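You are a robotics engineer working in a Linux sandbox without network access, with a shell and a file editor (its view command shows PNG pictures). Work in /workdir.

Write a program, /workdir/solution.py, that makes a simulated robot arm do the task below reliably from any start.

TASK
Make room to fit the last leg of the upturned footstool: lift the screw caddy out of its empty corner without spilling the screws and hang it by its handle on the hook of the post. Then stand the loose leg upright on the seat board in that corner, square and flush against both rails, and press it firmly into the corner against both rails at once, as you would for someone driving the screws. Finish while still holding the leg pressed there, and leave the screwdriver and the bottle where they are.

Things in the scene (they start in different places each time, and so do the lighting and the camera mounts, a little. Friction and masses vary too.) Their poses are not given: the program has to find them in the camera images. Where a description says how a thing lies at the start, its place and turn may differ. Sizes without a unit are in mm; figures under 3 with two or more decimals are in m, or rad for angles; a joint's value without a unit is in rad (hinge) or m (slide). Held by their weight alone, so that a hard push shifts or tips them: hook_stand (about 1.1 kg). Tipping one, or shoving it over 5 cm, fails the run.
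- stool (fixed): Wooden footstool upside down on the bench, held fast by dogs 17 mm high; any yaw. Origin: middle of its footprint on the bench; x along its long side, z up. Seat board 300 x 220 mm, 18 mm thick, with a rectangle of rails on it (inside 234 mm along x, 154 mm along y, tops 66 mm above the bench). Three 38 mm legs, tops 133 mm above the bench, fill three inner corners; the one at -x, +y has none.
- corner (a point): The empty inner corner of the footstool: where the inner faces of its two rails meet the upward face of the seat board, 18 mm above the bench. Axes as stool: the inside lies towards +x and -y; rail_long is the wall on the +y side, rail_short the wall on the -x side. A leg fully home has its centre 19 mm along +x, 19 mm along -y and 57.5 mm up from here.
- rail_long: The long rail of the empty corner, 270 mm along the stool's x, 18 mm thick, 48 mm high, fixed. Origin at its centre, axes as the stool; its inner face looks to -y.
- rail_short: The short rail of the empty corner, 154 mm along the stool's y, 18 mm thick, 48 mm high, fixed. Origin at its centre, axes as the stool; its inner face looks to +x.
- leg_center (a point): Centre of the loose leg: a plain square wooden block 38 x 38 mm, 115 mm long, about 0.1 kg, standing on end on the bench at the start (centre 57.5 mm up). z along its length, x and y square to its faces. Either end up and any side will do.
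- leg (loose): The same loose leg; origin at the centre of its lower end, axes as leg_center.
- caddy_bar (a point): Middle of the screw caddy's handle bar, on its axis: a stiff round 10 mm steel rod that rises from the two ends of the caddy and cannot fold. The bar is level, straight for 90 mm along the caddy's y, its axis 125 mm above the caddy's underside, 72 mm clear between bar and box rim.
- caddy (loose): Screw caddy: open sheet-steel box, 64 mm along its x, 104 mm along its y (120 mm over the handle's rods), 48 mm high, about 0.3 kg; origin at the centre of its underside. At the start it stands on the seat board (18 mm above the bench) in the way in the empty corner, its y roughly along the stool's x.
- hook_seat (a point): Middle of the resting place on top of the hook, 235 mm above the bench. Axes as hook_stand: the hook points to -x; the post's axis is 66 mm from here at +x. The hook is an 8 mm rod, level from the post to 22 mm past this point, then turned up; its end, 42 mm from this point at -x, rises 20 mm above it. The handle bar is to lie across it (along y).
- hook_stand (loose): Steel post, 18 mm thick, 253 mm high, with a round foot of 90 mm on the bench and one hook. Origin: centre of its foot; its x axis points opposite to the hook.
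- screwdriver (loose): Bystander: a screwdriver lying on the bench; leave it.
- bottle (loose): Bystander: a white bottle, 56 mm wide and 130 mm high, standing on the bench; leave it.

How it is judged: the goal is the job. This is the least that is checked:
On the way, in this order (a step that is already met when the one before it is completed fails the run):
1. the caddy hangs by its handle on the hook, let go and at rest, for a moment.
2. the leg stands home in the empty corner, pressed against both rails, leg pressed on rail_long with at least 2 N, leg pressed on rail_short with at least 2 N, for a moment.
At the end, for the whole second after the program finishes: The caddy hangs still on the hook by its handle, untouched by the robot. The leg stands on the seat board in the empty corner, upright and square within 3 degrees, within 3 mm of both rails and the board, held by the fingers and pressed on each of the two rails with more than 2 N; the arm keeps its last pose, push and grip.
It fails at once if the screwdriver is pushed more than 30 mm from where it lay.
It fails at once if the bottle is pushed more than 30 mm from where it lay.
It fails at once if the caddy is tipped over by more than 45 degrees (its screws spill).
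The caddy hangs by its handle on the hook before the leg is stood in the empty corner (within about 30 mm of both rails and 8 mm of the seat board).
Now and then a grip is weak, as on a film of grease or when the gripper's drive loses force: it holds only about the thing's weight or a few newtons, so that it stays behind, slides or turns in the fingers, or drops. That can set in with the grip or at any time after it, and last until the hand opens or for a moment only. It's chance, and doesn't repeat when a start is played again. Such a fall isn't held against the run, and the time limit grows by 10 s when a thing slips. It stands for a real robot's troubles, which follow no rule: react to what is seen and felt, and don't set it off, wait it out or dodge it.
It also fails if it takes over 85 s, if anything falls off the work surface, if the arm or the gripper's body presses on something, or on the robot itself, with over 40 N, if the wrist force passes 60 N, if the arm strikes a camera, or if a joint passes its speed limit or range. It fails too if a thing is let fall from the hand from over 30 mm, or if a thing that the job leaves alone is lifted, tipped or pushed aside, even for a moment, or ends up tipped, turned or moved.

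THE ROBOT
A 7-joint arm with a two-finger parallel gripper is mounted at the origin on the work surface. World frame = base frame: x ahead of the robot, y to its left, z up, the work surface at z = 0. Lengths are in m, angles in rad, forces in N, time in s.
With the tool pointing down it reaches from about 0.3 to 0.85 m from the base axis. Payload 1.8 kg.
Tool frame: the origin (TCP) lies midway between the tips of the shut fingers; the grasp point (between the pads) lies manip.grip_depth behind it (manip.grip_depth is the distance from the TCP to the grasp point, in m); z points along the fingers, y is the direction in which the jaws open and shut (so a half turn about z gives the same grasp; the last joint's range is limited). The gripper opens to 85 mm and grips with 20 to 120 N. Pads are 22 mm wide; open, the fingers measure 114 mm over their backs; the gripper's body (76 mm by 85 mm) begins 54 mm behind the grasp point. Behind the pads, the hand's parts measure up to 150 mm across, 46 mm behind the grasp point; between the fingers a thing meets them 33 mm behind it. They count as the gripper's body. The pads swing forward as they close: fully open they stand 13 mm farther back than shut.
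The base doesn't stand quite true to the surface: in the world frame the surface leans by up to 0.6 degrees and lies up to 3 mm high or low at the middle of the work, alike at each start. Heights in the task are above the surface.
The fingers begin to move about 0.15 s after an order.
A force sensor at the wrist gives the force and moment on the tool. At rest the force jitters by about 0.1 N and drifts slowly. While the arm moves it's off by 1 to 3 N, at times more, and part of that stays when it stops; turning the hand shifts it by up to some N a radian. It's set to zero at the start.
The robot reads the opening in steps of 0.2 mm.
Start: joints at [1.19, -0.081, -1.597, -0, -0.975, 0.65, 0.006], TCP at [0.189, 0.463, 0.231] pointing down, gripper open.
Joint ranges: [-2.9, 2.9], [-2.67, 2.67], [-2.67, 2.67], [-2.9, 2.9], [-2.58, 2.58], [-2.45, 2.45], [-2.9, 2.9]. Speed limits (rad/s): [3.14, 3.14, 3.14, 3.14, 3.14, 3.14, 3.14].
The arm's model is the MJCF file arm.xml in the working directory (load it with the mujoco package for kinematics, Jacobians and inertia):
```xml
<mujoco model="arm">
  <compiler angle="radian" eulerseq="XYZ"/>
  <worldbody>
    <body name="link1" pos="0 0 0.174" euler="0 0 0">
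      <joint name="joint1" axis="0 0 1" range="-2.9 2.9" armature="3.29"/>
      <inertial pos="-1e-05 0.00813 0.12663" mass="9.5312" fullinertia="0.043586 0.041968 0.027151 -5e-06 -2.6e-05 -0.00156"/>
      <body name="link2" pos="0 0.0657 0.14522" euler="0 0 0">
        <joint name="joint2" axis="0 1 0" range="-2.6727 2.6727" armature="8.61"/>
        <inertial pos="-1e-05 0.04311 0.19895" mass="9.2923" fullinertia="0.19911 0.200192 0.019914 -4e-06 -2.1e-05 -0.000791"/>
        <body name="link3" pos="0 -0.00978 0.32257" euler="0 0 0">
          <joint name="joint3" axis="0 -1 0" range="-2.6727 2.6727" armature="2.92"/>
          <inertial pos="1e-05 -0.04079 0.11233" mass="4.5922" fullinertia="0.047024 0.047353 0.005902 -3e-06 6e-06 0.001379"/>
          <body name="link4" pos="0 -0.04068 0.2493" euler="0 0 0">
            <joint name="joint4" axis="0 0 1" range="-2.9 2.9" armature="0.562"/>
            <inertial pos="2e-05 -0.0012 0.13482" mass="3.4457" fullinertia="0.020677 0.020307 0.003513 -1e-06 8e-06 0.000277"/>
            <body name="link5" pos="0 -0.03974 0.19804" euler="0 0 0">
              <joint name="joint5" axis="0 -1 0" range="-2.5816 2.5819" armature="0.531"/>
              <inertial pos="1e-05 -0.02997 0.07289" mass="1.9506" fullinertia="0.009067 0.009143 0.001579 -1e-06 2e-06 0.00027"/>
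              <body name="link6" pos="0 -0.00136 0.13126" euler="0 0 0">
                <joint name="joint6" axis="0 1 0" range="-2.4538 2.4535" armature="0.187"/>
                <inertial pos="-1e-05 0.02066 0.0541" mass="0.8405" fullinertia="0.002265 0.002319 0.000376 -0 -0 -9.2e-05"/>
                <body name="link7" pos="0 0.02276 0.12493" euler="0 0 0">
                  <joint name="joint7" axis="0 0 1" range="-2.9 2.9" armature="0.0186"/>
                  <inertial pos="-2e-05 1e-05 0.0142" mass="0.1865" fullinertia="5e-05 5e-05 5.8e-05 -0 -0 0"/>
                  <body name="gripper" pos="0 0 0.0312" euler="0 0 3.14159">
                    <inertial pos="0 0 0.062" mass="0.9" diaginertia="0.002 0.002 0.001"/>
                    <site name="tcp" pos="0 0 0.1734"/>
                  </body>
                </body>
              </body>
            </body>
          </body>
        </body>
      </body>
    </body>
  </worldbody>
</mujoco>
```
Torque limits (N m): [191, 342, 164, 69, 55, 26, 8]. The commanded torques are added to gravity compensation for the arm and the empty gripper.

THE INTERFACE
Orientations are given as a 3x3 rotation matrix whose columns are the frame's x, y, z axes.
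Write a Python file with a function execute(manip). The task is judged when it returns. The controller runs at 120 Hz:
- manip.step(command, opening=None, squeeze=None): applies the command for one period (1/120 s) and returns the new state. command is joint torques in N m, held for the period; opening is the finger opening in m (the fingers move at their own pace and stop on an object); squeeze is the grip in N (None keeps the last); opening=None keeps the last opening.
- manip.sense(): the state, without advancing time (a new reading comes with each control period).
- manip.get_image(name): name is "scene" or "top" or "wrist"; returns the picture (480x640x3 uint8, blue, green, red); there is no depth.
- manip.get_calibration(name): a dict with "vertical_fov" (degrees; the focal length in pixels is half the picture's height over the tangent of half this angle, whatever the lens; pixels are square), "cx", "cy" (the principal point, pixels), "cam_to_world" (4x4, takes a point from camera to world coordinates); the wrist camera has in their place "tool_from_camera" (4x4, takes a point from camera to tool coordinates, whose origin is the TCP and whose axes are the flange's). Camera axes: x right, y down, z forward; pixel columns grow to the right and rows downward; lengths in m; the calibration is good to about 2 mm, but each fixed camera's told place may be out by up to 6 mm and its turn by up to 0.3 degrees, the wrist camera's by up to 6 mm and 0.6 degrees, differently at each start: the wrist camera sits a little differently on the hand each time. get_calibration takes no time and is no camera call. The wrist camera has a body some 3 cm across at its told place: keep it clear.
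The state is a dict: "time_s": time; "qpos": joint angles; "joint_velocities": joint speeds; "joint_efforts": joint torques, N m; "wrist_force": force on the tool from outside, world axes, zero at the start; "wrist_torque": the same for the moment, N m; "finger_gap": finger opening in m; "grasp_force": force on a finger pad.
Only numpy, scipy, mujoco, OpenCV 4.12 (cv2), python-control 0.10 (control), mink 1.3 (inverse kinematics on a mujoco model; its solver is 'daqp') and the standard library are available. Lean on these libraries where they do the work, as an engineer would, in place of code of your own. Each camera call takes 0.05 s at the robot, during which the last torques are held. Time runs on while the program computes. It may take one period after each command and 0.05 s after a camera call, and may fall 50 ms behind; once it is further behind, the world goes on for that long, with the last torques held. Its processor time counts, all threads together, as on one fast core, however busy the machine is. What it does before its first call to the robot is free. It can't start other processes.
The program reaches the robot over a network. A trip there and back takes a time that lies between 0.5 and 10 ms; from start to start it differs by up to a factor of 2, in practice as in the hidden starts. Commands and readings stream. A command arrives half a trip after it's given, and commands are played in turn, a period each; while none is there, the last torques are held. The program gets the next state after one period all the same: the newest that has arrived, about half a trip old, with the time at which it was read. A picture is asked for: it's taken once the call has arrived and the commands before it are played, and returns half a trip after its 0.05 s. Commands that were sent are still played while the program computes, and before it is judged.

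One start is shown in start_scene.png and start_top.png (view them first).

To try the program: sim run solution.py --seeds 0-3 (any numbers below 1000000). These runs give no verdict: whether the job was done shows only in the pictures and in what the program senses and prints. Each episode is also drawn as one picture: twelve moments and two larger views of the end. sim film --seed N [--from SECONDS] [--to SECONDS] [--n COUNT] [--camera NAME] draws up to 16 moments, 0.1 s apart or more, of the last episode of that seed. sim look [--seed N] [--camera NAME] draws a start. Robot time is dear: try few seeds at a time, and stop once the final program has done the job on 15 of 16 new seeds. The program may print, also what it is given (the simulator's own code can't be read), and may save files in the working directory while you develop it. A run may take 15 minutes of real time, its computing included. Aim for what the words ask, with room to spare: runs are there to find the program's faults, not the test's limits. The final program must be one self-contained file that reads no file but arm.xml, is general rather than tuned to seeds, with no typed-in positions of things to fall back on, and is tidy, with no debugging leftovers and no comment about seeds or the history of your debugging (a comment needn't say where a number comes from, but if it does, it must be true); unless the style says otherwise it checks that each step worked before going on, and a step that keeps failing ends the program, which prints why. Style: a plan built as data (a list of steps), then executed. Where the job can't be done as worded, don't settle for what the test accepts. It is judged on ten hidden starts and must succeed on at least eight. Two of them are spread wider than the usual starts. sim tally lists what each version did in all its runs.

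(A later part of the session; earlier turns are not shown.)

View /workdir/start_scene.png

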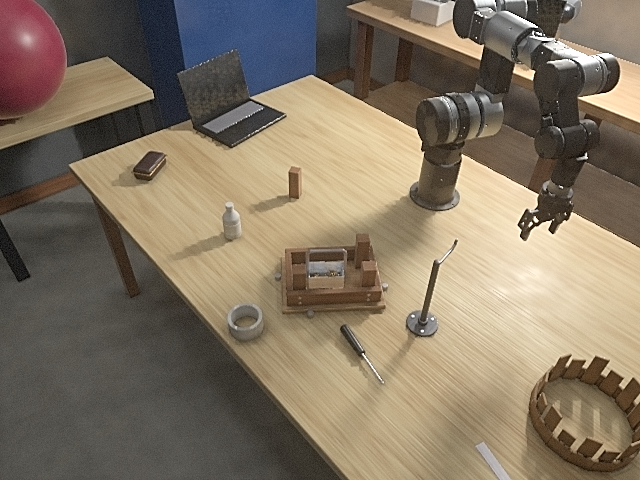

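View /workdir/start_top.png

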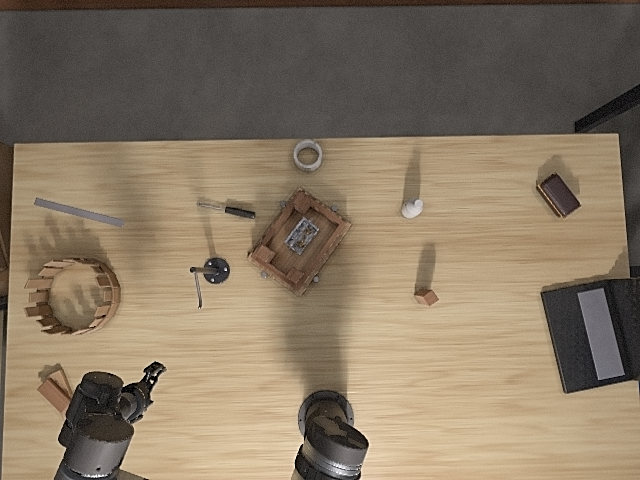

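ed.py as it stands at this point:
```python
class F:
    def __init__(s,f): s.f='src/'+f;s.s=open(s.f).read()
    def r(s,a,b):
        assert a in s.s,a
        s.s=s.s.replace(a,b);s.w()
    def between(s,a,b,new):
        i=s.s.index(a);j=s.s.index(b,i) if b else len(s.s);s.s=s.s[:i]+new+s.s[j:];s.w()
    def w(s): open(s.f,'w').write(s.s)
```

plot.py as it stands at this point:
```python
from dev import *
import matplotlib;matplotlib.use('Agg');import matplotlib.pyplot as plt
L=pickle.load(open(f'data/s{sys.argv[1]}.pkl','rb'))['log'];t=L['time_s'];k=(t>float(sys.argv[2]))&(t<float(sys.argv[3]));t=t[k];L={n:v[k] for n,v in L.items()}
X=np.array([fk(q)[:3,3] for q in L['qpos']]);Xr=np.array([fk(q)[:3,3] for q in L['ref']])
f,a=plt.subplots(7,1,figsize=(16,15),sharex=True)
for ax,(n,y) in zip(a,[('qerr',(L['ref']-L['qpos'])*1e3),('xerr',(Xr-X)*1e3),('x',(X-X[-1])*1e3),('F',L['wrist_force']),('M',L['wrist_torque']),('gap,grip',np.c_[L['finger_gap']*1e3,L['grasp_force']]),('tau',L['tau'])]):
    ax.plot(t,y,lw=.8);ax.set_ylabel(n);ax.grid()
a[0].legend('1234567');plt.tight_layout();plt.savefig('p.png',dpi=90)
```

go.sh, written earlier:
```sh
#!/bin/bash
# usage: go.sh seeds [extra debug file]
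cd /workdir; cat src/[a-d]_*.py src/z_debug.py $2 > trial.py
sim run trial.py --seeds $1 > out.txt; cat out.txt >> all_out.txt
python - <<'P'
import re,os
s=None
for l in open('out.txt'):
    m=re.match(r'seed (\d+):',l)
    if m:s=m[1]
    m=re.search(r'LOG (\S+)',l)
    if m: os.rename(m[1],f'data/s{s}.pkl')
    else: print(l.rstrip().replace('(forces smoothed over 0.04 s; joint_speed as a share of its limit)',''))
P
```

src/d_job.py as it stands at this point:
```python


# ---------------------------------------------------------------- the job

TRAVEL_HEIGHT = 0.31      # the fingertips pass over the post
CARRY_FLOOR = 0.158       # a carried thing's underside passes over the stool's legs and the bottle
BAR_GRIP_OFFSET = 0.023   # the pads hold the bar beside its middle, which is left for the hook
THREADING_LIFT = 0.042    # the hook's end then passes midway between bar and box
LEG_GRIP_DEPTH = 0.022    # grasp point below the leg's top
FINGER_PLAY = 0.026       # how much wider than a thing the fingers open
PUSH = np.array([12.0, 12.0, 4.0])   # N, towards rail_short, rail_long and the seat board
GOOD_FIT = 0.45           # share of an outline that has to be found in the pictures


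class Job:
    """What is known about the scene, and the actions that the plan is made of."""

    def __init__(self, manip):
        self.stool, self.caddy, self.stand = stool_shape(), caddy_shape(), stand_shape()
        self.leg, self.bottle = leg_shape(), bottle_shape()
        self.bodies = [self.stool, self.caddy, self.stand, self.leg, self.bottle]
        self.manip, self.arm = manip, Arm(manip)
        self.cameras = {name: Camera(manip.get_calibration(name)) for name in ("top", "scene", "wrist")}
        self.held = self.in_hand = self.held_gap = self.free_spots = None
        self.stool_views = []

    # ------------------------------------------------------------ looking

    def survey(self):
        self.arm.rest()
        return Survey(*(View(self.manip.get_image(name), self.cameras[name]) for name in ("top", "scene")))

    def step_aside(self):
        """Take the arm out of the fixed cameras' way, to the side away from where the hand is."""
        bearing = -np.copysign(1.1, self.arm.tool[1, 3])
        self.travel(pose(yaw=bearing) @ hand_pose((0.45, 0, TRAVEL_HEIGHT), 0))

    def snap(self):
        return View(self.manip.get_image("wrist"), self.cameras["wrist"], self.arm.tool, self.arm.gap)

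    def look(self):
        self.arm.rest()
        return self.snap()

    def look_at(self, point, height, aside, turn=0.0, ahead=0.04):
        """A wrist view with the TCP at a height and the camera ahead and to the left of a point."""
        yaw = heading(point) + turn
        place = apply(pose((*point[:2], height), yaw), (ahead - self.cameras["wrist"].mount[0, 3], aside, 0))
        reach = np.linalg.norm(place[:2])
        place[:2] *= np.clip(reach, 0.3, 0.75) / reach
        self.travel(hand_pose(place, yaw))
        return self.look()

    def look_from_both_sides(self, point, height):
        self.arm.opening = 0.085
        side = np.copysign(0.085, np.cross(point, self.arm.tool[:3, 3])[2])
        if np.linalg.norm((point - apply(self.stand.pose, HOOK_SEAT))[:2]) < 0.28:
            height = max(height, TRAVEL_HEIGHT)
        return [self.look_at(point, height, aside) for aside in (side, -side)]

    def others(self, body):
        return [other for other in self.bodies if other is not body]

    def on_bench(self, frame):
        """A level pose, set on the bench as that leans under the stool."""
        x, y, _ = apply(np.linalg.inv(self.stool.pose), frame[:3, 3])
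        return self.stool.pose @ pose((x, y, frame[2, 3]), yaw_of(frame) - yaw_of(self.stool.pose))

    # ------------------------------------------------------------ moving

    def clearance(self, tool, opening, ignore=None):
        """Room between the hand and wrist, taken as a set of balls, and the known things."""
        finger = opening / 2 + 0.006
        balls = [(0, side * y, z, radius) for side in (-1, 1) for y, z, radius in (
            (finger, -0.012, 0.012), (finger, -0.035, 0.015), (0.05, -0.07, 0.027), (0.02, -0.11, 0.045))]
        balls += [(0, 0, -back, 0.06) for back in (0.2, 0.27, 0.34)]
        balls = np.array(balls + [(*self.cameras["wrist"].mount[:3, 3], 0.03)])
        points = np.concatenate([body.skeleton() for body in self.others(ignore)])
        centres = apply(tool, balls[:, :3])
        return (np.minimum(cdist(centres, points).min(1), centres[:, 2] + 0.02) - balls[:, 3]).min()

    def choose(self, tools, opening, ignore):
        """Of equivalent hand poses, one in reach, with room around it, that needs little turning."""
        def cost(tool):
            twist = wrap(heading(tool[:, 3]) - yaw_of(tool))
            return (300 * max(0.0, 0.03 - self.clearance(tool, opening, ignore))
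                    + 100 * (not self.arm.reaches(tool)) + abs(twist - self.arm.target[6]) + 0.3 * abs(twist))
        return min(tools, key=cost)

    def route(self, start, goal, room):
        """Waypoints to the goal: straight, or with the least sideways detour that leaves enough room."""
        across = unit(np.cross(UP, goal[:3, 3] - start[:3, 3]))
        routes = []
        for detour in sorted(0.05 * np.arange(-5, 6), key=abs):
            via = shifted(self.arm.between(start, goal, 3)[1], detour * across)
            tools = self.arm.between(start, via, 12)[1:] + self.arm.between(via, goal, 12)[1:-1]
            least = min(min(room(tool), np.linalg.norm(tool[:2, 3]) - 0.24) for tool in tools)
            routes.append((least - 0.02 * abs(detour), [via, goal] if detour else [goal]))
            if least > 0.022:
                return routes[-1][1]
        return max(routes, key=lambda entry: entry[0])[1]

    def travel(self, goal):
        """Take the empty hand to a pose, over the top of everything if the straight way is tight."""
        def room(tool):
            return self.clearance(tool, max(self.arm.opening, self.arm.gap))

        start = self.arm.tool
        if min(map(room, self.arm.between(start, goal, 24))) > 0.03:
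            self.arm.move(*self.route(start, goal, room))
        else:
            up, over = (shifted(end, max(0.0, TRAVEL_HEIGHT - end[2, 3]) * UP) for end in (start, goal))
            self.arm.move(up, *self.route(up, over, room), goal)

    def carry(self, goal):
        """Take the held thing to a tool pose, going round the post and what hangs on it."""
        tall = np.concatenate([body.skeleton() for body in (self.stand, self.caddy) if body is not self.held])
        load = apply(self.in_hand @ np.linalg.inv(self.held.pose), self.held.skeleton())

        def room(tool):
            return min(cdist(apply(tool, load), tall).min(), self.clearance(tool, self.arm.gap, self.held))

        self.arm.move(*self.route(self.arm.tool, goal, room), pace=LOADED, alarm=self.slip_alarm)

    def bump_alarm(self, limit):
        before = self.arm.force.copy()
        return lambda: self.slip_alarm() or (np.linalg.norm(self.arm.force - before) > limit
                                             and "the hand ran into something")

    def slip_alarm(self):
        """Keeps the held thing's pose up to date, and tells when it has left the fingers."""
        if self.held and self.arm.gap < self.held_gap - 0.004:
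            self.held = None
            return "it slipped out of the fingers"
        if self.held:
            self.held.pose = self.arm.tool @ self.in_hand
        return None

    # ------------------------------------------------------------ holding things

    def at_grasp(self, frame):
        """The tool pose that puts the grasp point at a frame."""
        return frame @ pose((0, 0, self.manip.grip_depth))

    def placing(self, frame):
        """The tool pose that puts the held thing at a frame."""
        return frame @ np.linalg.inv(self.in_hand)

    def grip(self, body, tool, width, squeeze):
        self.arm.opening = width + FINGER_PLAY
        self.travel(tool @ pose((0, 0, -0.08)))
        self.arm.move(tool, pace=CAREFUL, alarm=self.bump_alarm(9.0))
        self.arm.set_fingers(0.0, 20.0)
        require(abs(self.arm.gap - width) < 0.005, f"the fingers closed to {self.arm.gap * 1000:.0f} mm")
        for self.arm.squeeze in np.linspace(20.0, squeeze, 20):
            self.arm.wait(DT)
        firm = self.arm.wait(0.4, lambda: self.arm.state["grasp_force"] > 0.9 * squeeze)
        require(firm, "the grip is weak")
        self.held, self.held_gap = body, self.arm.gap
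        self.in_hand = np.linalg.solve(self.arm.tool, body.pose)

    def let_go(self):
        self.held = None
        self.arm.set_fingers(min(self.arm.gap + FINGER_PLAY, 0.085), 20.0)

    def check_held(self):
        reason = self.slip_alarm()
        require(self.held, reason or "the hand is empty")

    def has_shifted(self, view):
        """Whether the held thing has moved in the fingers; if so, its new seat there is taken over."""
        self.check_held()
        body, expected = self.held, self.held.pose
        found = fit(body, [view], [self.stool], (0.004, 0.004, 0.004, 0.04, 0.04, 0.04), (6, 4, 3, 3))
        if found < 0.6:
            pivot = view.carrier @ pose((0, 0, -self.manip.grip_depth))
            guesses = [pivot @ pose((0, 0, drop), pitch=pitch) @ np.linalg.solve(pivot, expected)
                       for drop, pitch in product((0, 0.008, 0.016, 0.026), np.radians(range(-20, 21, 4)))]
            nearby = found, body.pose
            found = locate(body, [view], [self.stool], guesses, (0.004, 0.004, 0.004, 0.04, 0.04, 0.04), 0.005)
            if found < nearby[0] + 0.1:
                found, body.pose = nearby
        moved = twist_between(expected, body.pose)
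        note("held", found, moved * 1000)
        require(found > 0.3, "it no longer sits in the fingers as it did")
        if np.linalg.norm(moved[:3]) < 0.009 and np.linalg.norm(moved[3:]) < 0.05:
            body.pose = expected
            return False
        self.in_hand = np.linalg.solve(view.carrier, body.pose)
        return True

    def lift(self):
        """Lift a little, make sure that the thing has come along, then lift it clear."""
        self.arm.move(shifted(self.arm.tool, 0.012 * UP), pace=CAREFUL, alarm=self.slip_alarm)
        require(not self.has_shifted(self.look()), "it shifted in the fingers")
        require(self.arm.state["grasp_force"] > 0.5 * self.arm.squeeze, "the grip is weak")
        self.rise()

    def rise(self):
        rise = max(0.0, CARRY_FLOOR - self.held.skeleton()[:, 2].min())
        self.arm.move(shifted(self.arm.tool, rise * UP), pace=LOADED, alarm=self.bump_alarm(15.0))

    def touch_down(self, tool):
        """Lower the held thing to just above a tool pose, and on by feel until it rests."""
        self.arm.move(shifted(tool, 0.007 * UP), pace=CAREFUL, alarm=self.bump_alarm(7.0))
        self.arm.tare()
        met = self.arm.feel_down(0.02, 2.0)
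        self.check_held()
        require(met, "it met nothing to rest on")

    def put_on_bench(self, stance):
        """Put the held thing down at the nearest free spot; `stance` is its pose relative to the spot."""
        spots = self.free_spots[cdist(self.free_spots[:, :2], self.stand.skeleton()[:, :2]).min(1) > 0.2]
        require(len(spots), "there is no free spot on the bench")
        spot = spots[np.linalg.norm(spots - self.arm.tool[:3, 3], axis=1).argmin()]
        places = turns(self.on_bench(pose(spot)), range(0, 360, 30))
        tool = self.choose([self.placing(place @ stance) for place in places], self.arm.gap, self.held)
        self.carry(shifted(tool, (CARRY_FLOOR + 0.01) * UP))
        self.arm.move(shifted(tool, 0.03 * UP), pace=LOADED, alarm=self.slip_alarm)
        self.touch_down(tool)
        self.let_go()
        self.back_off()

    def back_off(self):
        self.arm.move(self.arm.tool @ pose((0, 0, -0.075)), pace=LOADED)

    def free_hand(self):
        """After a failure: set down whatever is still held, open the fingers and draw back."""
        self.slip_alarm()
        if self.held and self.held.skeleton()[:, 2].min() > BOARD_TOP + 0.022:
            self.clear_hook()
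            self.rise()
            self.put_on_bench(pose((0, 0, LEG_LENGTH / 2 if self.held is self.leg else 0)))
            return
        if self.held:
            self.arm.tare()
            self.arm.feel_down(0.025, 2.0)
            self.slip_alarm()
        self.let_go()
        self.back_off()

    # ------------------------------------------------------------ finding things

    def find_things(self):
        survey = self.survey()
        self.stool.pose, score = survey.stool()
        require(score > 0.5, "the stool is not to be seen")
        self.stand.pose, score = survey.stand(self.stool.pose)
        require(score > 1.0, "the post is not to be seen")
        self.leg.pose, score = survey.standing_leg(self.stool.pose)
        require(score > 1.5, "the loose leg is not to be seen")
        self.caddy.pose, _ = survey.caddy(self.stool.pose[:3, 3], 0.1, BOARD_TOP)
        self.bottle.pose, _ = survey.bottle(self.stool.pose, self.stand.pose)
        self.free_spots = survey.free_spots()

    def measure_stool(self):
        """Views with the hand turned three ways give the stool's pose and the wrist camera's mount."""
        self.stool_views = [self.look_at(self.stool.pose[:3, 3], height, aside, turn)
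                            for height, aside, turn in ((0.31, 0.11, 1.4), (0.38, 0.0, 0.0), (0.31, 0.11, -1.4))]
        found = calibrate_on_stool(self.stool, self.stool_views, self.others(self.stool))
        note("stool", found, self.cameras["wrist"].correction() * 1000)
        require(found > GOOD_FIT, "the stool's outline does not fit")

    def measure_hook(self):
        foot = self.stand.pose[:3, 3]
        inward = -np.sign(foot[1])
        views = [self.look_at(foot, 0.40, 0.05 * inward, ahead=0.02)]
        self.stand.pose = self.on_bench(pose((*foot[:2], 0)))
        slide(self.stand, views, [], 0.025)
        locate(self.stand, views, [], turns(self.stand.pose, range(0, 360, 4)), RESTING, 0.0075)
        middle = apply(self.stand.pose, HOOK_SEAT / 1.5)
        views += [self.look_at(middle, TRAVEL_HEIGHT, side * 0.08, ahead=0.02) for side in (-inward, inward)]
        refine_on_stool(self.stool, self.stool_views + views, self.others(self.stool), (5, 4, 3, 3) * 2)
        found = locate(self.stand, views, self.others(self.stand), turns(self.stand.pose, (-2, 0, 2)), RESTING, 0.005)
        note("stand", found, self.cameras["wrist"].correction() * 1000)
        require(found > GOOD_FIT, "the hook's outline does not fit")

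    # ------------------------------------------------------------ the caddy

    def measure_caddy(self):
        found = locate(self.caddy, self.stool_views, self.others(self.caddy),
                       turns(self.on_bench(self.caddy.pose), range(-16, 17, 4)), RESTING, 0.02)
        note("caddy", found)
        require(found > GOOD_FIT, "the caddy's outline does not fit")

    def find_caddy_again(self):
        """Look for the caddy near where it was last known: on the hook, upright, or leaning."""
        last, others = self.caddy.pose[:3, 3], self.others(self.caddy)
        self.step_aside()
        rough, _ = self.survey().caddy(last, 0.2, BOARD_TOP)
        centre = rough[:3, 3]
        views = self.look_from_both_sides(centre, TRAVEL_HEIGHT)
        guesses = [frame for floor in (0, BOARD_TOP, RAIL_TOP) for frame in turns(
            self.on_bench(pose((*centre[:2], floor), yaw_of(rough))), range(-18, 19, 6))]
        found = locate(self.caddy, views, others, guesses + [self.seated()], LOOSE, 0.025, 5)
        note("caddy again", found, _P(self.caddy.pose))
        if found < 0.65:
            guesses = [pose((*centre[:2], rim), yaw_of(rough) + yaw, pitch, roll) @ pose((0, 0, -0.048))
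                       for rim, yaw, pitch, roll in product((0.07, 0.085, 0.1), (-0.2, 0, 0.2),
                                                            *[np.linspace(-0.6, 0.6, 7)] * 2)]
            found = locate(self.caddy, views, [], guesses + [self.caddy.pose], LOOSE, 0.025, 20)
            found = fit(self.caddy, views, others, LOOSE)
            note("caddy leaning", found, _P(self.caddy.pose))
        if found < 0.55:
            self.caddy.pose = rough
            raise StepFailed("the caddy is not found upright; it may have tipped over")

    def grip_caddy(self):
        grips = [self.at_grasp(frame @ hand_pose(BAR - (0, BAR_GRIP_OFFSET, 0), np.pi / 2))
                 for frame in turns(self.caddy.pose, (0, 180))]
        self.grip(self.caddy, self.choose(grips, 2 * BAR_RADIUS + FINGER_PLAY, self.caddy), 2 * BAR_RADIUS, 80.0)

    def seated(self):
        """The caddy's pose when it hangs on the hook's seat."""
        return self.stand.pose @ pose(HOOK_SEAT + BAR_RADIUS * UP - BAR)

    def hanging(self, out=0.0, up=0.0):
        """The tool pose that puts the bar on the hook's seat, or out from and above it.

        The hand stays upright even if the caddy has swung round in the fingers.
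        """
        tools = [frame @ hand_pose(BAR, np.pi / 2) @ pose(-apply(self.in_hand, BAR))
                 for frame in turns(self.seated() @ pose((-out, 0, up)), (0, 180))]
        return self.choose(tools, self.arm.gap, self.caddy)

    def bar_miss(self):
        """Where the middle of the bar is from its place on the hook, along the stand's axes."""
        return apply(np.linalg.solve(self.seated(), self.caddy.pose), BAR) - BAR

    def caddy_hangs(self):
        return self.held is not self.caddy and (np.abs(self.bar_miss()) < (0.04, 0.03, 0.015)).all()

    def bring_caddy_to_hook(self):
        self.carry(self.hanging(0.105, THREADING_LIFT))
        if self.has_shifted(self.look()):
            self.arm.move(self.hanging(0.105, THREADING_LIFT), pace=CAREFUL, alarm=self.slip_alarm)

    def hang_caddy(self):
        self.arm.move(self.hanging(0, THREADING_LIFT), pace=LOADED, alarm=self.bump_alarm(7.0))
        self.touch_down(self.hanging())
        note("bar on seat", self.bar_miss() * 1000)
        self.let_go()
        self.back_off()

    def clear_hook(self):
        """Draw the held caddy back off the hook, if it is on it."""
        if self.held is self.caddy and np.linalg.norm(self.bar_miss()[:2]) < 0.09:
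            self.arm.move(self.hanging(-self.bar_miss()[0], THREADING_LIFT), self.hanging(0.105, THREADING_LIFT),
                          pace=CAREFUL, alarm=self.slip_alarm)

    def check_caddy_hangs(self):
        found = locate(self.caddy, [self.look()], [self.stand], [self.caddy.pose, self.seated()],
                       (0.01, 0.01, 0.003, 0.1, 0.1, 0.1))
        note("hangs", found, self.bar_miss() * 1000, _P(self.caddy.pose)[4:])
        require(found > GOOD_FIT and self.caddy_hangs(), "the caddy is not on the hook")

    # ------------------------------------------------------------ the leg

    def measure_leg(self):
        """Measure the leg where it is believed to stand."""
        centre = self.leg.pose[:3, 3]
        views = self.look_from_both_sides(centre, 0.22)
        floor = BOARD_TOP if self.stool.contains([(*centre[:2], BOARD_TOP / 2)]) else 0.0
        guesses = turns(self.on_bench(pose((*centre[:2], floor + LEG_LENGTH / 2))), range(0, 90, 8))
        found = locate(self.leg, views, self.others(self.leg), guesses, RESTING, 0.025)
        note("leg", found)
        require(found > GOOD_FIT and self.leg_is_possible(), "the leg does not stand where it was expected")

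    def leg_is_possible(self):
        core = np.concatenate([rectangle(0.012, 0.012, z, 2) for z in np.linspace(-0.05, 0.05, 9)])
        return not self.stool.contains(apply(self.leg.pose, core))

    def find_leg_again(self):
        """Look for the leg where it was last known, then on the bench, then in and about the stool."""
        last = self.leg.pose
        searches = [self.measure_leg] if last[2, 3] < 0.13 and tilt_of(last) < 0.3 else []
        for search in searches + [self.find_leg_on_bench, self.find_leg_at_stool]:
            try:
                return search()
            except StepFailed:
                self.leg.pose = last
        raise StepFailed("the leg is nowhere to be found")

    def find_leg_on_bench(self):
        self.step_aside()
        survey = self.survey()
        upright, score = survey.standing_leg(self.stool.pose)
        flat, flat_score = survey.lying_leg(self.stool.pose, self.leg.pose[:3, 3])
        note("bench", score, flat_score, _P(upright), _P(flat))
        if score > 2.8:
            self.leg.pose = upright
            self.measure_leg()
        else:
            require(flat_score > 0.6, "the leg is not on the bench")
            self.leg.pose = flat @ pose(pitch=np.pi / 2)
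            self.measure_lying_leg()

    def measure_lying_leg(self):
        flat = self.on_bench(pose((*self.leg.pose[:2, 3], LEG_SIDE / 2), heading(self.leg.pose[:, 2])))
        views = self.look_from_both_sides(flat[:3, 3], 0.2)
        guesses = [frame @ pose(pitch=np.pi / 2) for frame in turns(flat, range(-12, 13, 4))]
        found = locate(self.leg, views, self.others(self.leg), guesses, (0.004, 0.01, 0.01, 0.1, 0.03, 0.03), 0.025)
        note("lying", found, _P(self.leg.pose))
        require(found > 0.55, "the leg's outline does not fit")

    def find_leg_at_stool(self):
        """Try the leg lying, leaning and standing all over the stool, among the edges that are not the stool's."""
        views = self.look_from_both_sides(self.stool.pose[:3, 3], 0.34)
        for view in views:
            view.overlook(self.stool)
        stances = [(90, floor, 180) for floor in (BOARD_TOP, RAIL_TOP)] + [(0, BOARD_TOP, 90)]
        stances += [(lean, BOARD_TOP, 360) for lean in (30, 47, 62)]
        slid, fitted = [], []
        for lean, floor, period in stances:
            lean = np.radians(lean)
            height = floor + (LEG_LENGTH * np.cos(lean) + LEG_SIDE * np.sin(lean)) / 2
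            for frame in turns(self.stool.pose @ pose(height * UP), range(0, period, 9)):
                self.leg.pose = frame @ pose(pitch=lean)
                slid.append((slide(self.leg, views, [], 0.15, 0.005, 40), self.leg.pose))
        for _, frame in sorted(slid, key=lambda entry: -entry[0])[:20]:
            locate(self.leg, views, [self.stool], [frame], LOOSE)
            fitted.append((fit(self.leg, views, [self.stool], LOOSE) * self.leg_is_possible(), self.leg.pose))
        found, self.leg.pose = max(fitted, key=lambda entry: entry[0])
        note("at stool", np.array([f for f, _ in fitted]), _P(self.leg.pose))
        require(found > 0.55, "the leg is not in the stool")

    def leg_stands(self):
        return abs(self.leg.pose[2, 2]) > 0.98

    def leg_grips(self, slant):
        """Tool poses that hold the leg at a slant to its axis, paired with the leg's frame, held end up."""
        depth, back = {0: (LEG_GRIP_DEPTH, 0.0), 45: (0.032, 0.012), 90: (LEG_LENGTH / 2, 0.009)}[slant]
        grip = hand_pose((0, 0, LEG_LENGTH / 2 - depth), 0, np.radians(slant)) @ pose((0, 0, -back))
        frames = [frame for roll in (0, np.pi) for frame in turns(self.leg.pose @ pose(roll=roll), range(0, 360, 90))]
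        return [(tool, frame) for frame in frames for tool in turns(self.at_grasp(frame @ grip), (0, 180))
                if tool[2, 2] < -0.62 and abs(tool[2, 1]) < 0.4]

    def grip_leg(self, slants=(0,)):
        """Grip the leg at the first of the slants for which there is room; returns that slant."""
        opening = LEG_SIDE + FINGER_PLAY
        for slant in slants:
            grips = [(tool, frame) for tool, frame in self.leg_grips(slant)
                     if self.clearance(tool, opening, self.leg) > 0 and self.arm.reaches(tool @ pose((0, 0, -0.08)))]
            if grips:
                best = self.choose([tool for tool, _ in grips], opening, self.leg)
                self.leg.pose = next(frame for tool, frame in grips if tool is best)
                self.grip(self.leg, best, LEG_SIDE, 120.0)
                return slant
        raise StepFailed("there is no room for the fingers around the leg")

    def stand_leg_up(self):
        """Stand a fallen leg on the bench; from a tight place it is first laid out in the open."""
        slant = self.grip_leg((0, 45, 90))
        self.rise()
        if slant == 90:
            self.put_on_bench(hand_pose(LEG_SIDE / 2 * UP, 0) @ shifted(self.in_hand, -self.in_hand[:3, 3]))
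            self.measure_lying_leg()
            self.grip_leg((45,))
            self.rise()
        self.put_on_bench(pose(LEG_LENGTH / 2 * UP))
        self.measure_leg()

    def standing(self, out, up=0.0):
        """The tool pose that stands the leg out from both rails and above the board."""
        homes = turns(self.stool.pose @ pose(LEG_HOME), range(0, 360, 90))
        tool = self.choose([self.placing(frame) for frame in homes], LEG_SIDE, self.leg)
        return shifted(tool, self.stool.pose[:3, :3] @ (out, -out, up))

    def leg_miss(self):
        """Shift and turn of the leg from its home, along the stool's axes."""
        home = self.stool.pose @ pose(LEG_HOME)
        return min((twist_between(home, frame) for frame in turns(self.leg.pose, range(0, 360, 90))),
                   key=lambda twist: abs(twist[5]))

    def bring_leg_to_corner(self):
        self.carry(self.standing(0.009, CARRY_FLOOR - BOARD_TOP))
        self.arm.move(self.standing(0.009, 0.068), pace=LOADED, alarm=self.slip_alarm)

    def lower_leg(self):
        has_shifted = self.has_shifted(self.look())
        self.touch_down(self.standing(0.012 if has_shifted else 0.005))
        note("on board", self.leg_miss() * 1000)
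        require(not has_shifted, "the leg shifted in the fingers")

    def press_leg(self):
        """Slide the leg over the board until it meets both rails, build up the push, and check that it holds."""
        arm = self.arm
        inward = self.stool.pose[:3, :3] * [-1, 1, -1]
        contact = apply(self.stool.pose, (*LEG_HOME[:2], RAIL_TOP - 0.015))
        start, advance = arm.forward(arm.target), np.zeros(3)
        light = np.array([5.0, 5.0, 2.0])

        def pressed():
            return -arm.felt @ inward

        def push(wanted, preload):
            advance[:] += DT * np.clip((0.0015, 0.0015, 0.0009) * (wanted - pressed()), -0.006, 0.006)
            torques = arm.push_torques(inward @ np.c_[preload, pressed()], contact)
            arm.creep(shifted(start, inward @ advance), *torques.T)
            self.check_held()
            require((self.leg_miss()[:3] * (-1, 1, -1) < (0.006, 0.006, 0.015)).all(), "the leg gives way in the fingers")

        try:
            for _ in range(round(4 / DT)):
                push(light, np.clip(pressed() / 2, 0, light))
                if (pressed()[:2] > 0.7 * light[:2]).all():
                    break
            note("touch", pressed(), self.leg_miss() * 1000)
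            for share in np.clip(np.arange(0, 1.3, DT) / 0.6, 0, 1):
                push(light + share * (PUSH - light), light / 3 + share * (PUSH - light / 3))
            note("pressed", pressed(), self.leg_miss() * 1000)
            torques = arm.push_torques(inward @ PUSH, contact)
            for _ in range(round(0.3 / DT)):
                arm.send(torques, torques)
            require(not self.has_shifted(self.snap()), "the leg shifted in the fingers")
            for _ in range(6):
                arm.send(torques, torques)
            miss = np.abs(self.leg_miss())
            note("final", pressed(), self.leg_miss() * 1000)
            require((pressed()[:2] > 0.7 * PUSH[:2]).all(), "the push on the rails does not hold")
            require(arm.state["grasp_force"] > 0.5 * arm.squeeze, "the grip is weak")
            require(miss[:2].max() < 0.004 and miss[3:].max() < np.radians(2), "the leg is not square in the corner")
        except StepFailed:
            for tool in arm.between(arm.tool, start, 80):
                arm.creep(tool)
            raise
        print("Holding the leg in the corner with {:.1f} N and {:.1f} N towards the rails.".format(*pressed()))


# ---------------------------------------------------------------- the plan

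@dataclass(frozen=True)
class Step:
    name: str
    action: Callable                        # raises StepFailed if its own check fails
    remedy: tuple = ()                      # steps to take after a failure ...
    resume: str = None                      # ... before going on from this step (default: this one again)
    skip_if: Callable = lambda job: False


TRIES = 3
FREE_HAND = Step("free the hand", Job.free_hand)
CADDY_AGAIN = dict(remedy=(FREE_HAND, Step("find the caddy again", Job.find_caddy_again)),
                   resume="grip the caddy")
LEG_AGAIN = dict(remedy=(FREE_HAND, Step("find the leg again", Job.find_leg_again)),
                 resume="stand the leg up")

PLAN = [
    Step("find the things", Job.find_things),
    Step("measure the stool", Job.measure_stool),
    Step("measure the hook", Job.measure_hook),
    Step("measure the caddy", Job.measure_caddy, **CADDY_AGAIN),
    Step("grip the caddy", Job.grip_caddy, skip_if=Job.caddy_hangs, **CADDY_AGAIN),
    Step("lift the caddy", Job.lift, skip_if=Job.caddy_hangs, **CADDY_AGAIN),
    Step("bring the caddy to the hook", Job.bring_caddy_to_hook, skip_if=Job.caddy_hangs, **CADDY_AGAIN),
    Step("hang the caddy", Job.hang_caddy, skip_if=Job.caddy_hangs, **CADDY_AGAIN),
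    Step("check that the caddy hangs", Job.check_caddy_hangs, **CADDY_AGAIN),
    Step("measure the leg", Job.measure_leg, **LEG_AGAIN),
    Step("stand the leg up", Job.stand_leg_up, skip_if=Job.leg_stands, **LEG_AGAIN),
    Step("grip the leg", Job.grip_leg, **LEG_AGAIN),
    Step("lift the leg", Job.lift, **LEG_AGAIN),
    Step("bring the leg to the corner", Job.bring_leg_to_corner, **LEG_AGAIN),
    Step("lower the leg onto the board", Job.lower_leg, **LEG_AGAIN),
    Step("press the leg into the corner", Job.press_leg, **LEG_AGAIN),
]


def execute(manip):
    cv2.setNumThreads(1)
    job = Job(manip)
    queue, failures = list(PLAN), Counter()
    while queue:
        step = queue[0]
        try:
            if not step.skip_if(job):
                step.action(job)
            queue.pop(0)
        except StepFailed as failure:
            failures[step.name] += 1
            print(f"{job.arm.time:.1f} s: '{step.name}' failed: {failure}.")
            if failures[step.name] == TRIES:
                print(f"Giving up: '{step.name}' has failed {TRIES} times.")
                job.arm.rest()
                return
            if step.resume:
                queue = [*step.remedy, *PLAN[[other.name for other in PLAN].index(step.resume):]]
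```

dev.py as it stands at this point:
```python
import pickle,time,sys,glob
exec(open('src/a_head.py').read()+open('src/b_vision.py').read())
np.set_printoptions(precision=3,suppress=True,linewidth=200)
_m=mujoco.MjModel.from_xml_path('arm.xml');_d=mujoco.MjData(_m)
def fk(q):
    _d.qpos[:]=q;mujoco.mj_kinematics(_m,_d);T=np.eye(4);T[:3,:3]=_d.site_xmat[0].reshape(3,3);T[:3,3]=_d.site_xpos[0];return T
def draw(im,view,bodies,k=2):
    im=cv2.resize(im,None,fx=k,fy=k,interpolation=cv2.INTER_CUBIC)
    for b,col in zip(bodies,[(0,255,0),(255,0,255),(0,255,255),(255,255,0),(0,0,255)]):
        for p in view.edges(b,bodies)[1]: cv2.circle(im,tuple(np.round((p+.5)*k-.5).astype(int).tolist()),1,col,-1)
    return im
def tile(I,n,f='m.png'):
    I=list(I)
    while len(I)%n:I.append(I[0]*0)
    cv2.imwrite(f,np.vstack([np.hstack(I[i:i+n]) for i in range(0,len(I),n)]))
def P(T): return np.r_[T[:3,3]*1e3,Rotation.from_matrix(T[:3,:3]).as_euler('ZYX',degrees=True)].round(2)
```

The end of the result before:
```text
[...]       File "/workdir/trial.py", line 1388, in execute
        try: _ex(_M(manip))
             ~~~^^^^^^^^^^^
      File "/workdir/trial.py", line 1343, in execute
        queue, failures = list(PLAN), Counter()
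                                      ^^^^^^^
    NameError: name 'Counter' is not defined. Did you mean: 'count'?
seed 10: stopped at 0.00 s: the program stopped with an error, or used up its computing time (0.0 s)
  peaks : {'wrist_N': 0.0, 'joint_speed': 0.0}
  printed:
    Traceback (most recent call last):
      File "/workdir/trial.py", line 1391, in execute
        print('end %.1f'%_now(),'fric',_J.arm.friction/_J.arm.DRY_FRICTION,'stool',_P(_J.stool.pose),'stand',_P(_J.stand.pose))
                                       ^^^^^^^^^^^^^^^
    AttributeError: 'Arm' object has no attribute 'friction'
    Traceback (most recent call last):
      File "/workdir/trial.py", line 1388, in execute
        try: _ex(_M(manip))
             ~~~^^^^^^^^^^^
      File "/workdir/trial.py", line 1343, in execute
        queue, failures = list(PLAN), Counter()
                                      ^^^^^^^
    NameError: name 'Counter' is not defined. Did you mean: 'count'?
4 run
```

```bash
cd /workdir; python - <<'E'
from ed import F
F('a_head.py').r("from dataclasses","from collections import Counter\nfrom dataclasses")
F('z_debug.py').r("'fric',_J.arm.friction/_J.arm.DRY_FRICTION,","")
E
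./go.sh 7; python plot.py 7 10 99
```

View /workdir/p.png

```text
seed 7: ran (61.08 s, 1.16 s of it while the program computed)
  peaks : {'wrist_N': 29.27, 'joint_speed': 0.74}
  printed:
       5.15 ends [0.16 0.8 ]
       5.15 stool 0.753 [ 0.2  -1.35  1.06 -0.62  0.11 -1.41 -0.75]
       9.72 stand 0.884 [-1.74 -0.74  2.33  1.88  4.12  4.07 -3.57]
       9.72 caddy 0.832
       13.85 held 0.697 [-0.44  0.39 -7.47  8.35  6.1   3.21]
       16.58 held 0.702 [  2.24   0.75   0.27   8.62 -19.     2.59]
       19.65 bar on seat [-1.09 -0.33  0.1 ]
       21.20 hangs 0.78 [-2.62 -0.52  1.04] [0. 0.]
       24.04 leg 0.823
    27.9 s: 'grip the leg' failed: the grip is weak.
       31.77 leg 0.829
       35.94 held 0.659 [ 1.68  0.56  5.43 -7.42 15.11 16.54]
       39.89 held 0.894 [ -2.29   1.38  -9.84 -10.52  -0.57  10.87]
       43.10 on board [ 12.14 -12.4   -8.29  -0.79  -0.87   6.89]
    43.1 s: 'lower the leg onto the board' failed: the leg shifted in the fingers.
       47.53 leg 0.819
       51.25 held 0.896 [ 0.95 -1.4  -2.69 -4.95  9.16 26.8 ]
       53.85 held 0.905 [ 1.43 -1.1  -3.27 -3.35  5.66 29.7 ]
       56.38 on board [ 5.73 -5.22 -1.92 -0.72 -1.06  3.54]
       58.07 touch [4.36 3.56 2.84] [-0.22  0.47 -1.89 -7.96 -4.44 -0.96]
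       59.37 pressed [12.36 12.85  4.37] [-0.42  0.87 -1.82 -7.44 -4.39 -1.89]
       59.67 held 0.8 [  2.31  -0.4   -1.21  10.1  -24.75  42.06]
       59.77 final [12.32 12.67  3.77] [-0.42  0.87 -1.82 -7.38 -4.4  -1.87]
    Holding the leg in the corner with 12.3 N and 12.7 N towards the rails.
    end 59.8 stool [504.5  -7.3   1.1 -98.6   0.6  -0.1] stand [636.9 235.8  -0.2 -29.2   0.4  -0. ]
seed 7 drawn, picture: /workdir/pics/film_26_7.png
1 run
```

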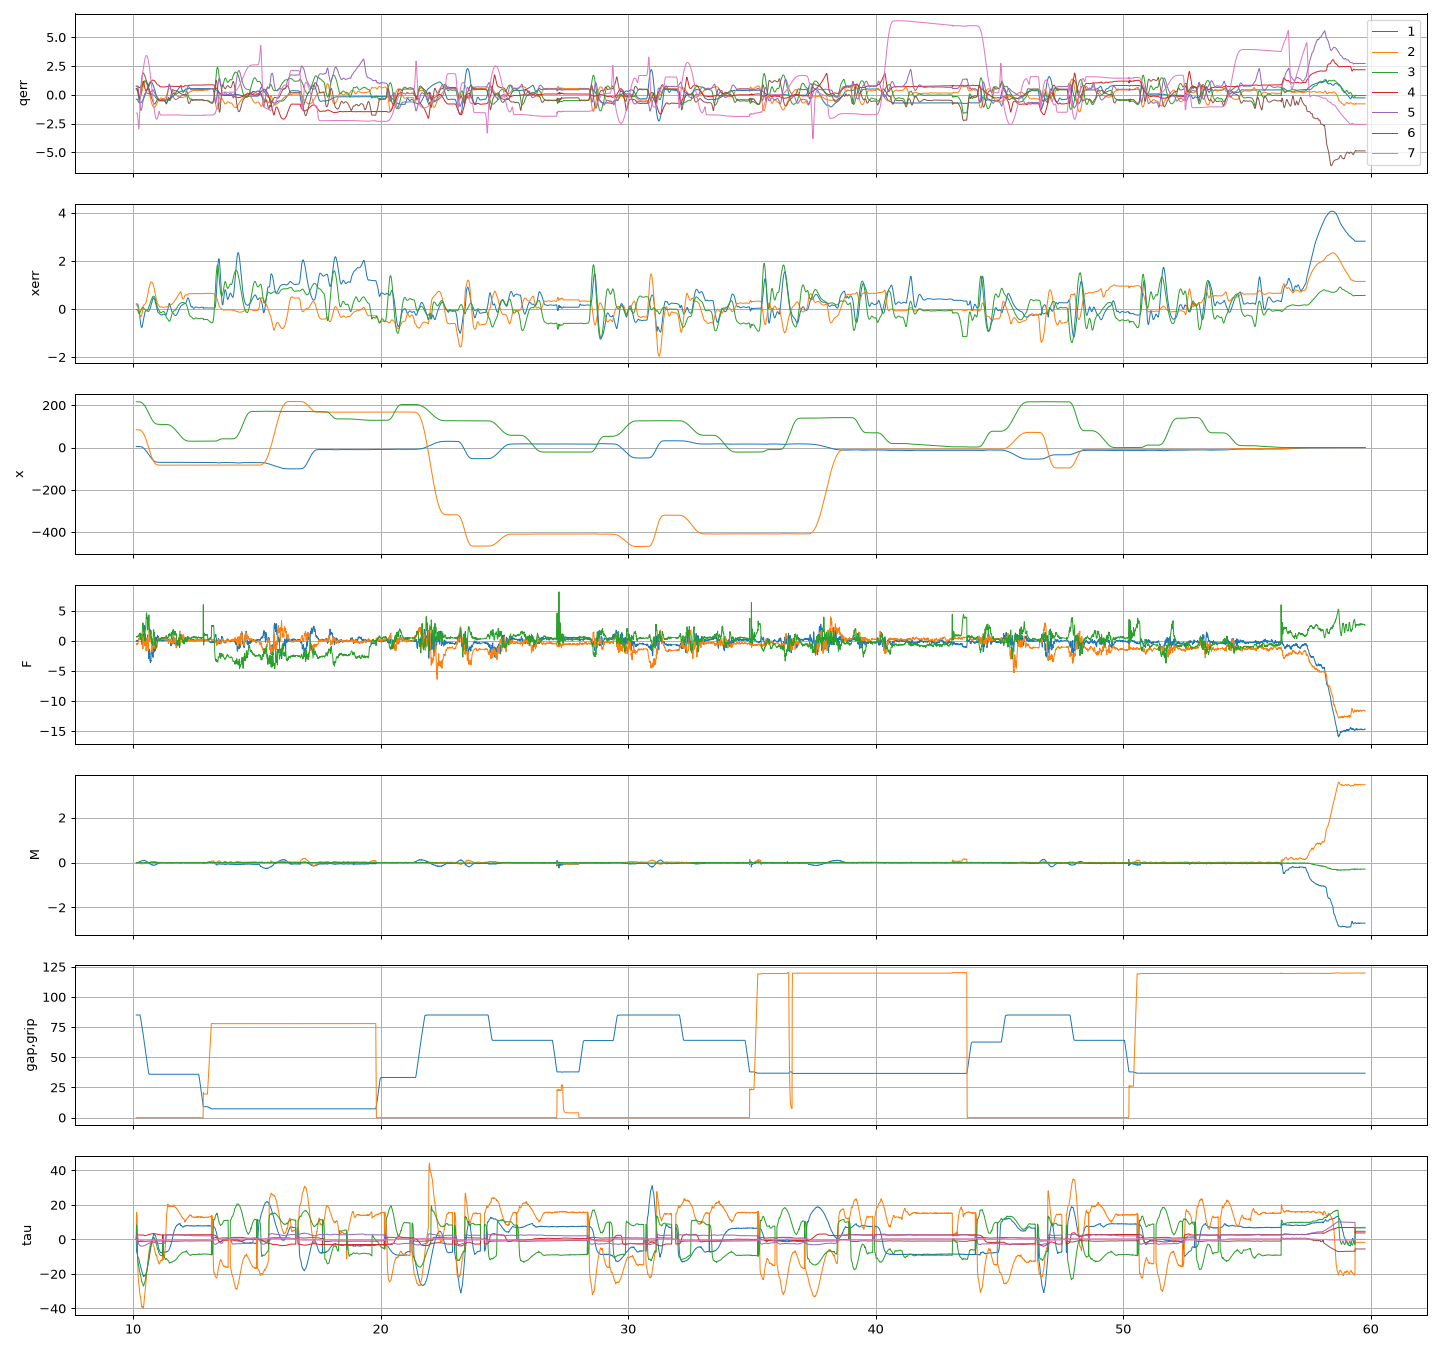

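```bash
cd /workdir; python - <<'E'
from ed import F
f=F('d_job.py')
f.r("self.held = self.in_hand = self.held_gap","self.held = self.in_hand = self.seen_in_hand = self.held_gap")
f.r('''        self.in_hand = np.linalg.solve(self.arm.tool, body.pose)
''','''        view = self.look()
        self.in_hand = np.linalg.solve(view.carrier, body.pose)
        fit(body, [view], [self.stool], HELD, (10, 8, 6, 4, 3, 3))
        self.seen_in_hand = np.linalg.solve(view.carrier, body.pose)
''')
f.between("    def has_shifted","    def rise(",'''    def has_shifted(self, view):
        """Whether the held thing is seen to have moved in the fingers; if so, the move is allowed for."""
        self.check_held()
        body = self.held
        body.pose = before = view.carrier @ self.seen_in_hand
        points, pixels, normals = view.edges(body, [self.stool])
        found = fit(body, [view], [self.stool], HELD, (4, 3, 3))
        if found < 0.65:
            pivot = view.carrier @ pose((0, 0, -self.manip.grip_depth))
            guesses = [pivot @ pose((0, 0, drop), pitch=pitch) @ np.linalg.solve(pivot, before)
                       for drop, pitch in product((0, 0.008, 0.016, 0.026), np.radians(range(-20, 21, 4)))]
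            nearby = found, body.pose
            found = locate(body, [view], [self.stool], guesses, HELD, 0.0025)
            if found < nearby[0] + 0.15:
                found, body.pose = nearby
        moved = np.abs(((view.project(apply(body.pose, points)) - pixels) * normals).sum(1)).max(initial=0)
        note("held", found, moved, twist_between(before, body.pose) * 1000)
        require(found > 0.3, "it no longer sits in the fingers as it did")
        if moved > SLIP_PIXELS:
            seen = np.linalg.solve(view.carrier, body.pose)
            self.in_hand, self.seen_in_hand = seen @ np.linalg.solve(self.seen_in_hand, self.in_hand), seen
        body.pose = view.carrier @ self.in_hand
        return moved > SLIP_PIXELS

    def check_firm(self):
        require(self.arm.state["grasp_force"] > 0.5 * self.arm.squeeze, "the grip is weak")

    def lift(self):
        """Lift a little and make sure that the thing has come along."""
        self.arm.move(shifted(self.arm.tool, 0.012 * UP), pace=CAREFUL, alarm=self.slip_alarm)
        require(not self.has_shifted(self.look()), "it shifted in the fingers")
        self.check_firm()

''')
f.r('''        firm = self.arm.wait(0.4, lambda: self.arm.state["grasp_force"] > 0.9 * squeeze)
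        require(firm, "the grip is weak")
''','''        self.arm.wait(0.4, lambda: self.arm.state["grasp_force"] > 0.9 * squeeze)
        self.check_firm()
''')
f.r("GOOD_FIT = 0.45 ","SLIP_PIXELS = 6.0         # a held thing whose outline moves more than this has slipped\nGOOD_FIT = 0.45 ")
f.r("        self.carry(self.hanging(0.105","        self.rise()\n        self.carry(self.hanging(0.105")
f.r('''    def bring_leg_to_corner(self):
''','''    def leg_at_corner(self):
        way = np.abs(twist_between(self.arm.tool, self.standing(0.005)))
        return way[:3].max() < 0.025 and way[3:].max() < 0.12

    def bring_leg_to_corner(self):
        self.rise()
''')
f.r('''        require(not has_shifted, "the leg shifted in the fingers")
''','''        require(not has_shifted, "the leg shifted in the fingers")
        require(abs(self.leg_miss()[2]) < 0.009, "the leg did not come to rest at the board's height")
''')
f.r("            self.check_held()\n            require((self.leg","            self.check_held()\n            self.check_firm()\n            require((self.leg")
f.r('''            require(arm.state["grasp_force"] > 0.5 * arm.squeeze, "the grip is weak")\n''',"            self.check_firm()\n")
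f.r("TRIES = 3","TRIES = 4")
F('b_vision.py').r("LOOSE =","HELD = (0.002, 0.002, 0.002, 0.03, 0.03, 0.03)\nLOOSE =")
E
cat > h_peak.py <<'E'
PLAN[:]=[s for s in PLAN if s.name in("find the things","measure the stool","measure the leg","grip the leg","lift the leg")]
E
./go.sh 8 h_peak.py; sim film --seed 7 --from 59 --to 61.1 --n 4 --camera wrist
```

```text
seed 8: ran (13.91 s, 0.61 s of it while the program computed)
  peaks : {'wrist_N': 2.81, 'joint_speed': 0.74}
  printed:
       5.05 ends [0.77 0.18]
       5.05 stool 0.814 [ 0.31 -0.89  2.04  2.73 -0.56 -5.07 -1.46]
       8.60 leg 0.833
       12.54 held 0.889 0.293 [-0.15 -0.02 -0.65 -0.12 -2.07 -1.43]
    end 12.5 stool [551.8  81.6   1.  104.   -0.5  -0.1] stand [ 496. -292.    0.    0.    0.    0.]
seed 8 drawn, picture: /workdir/pics/film_27_8.png
1 run
picture: /workdir/pics/part_0_7.png
```

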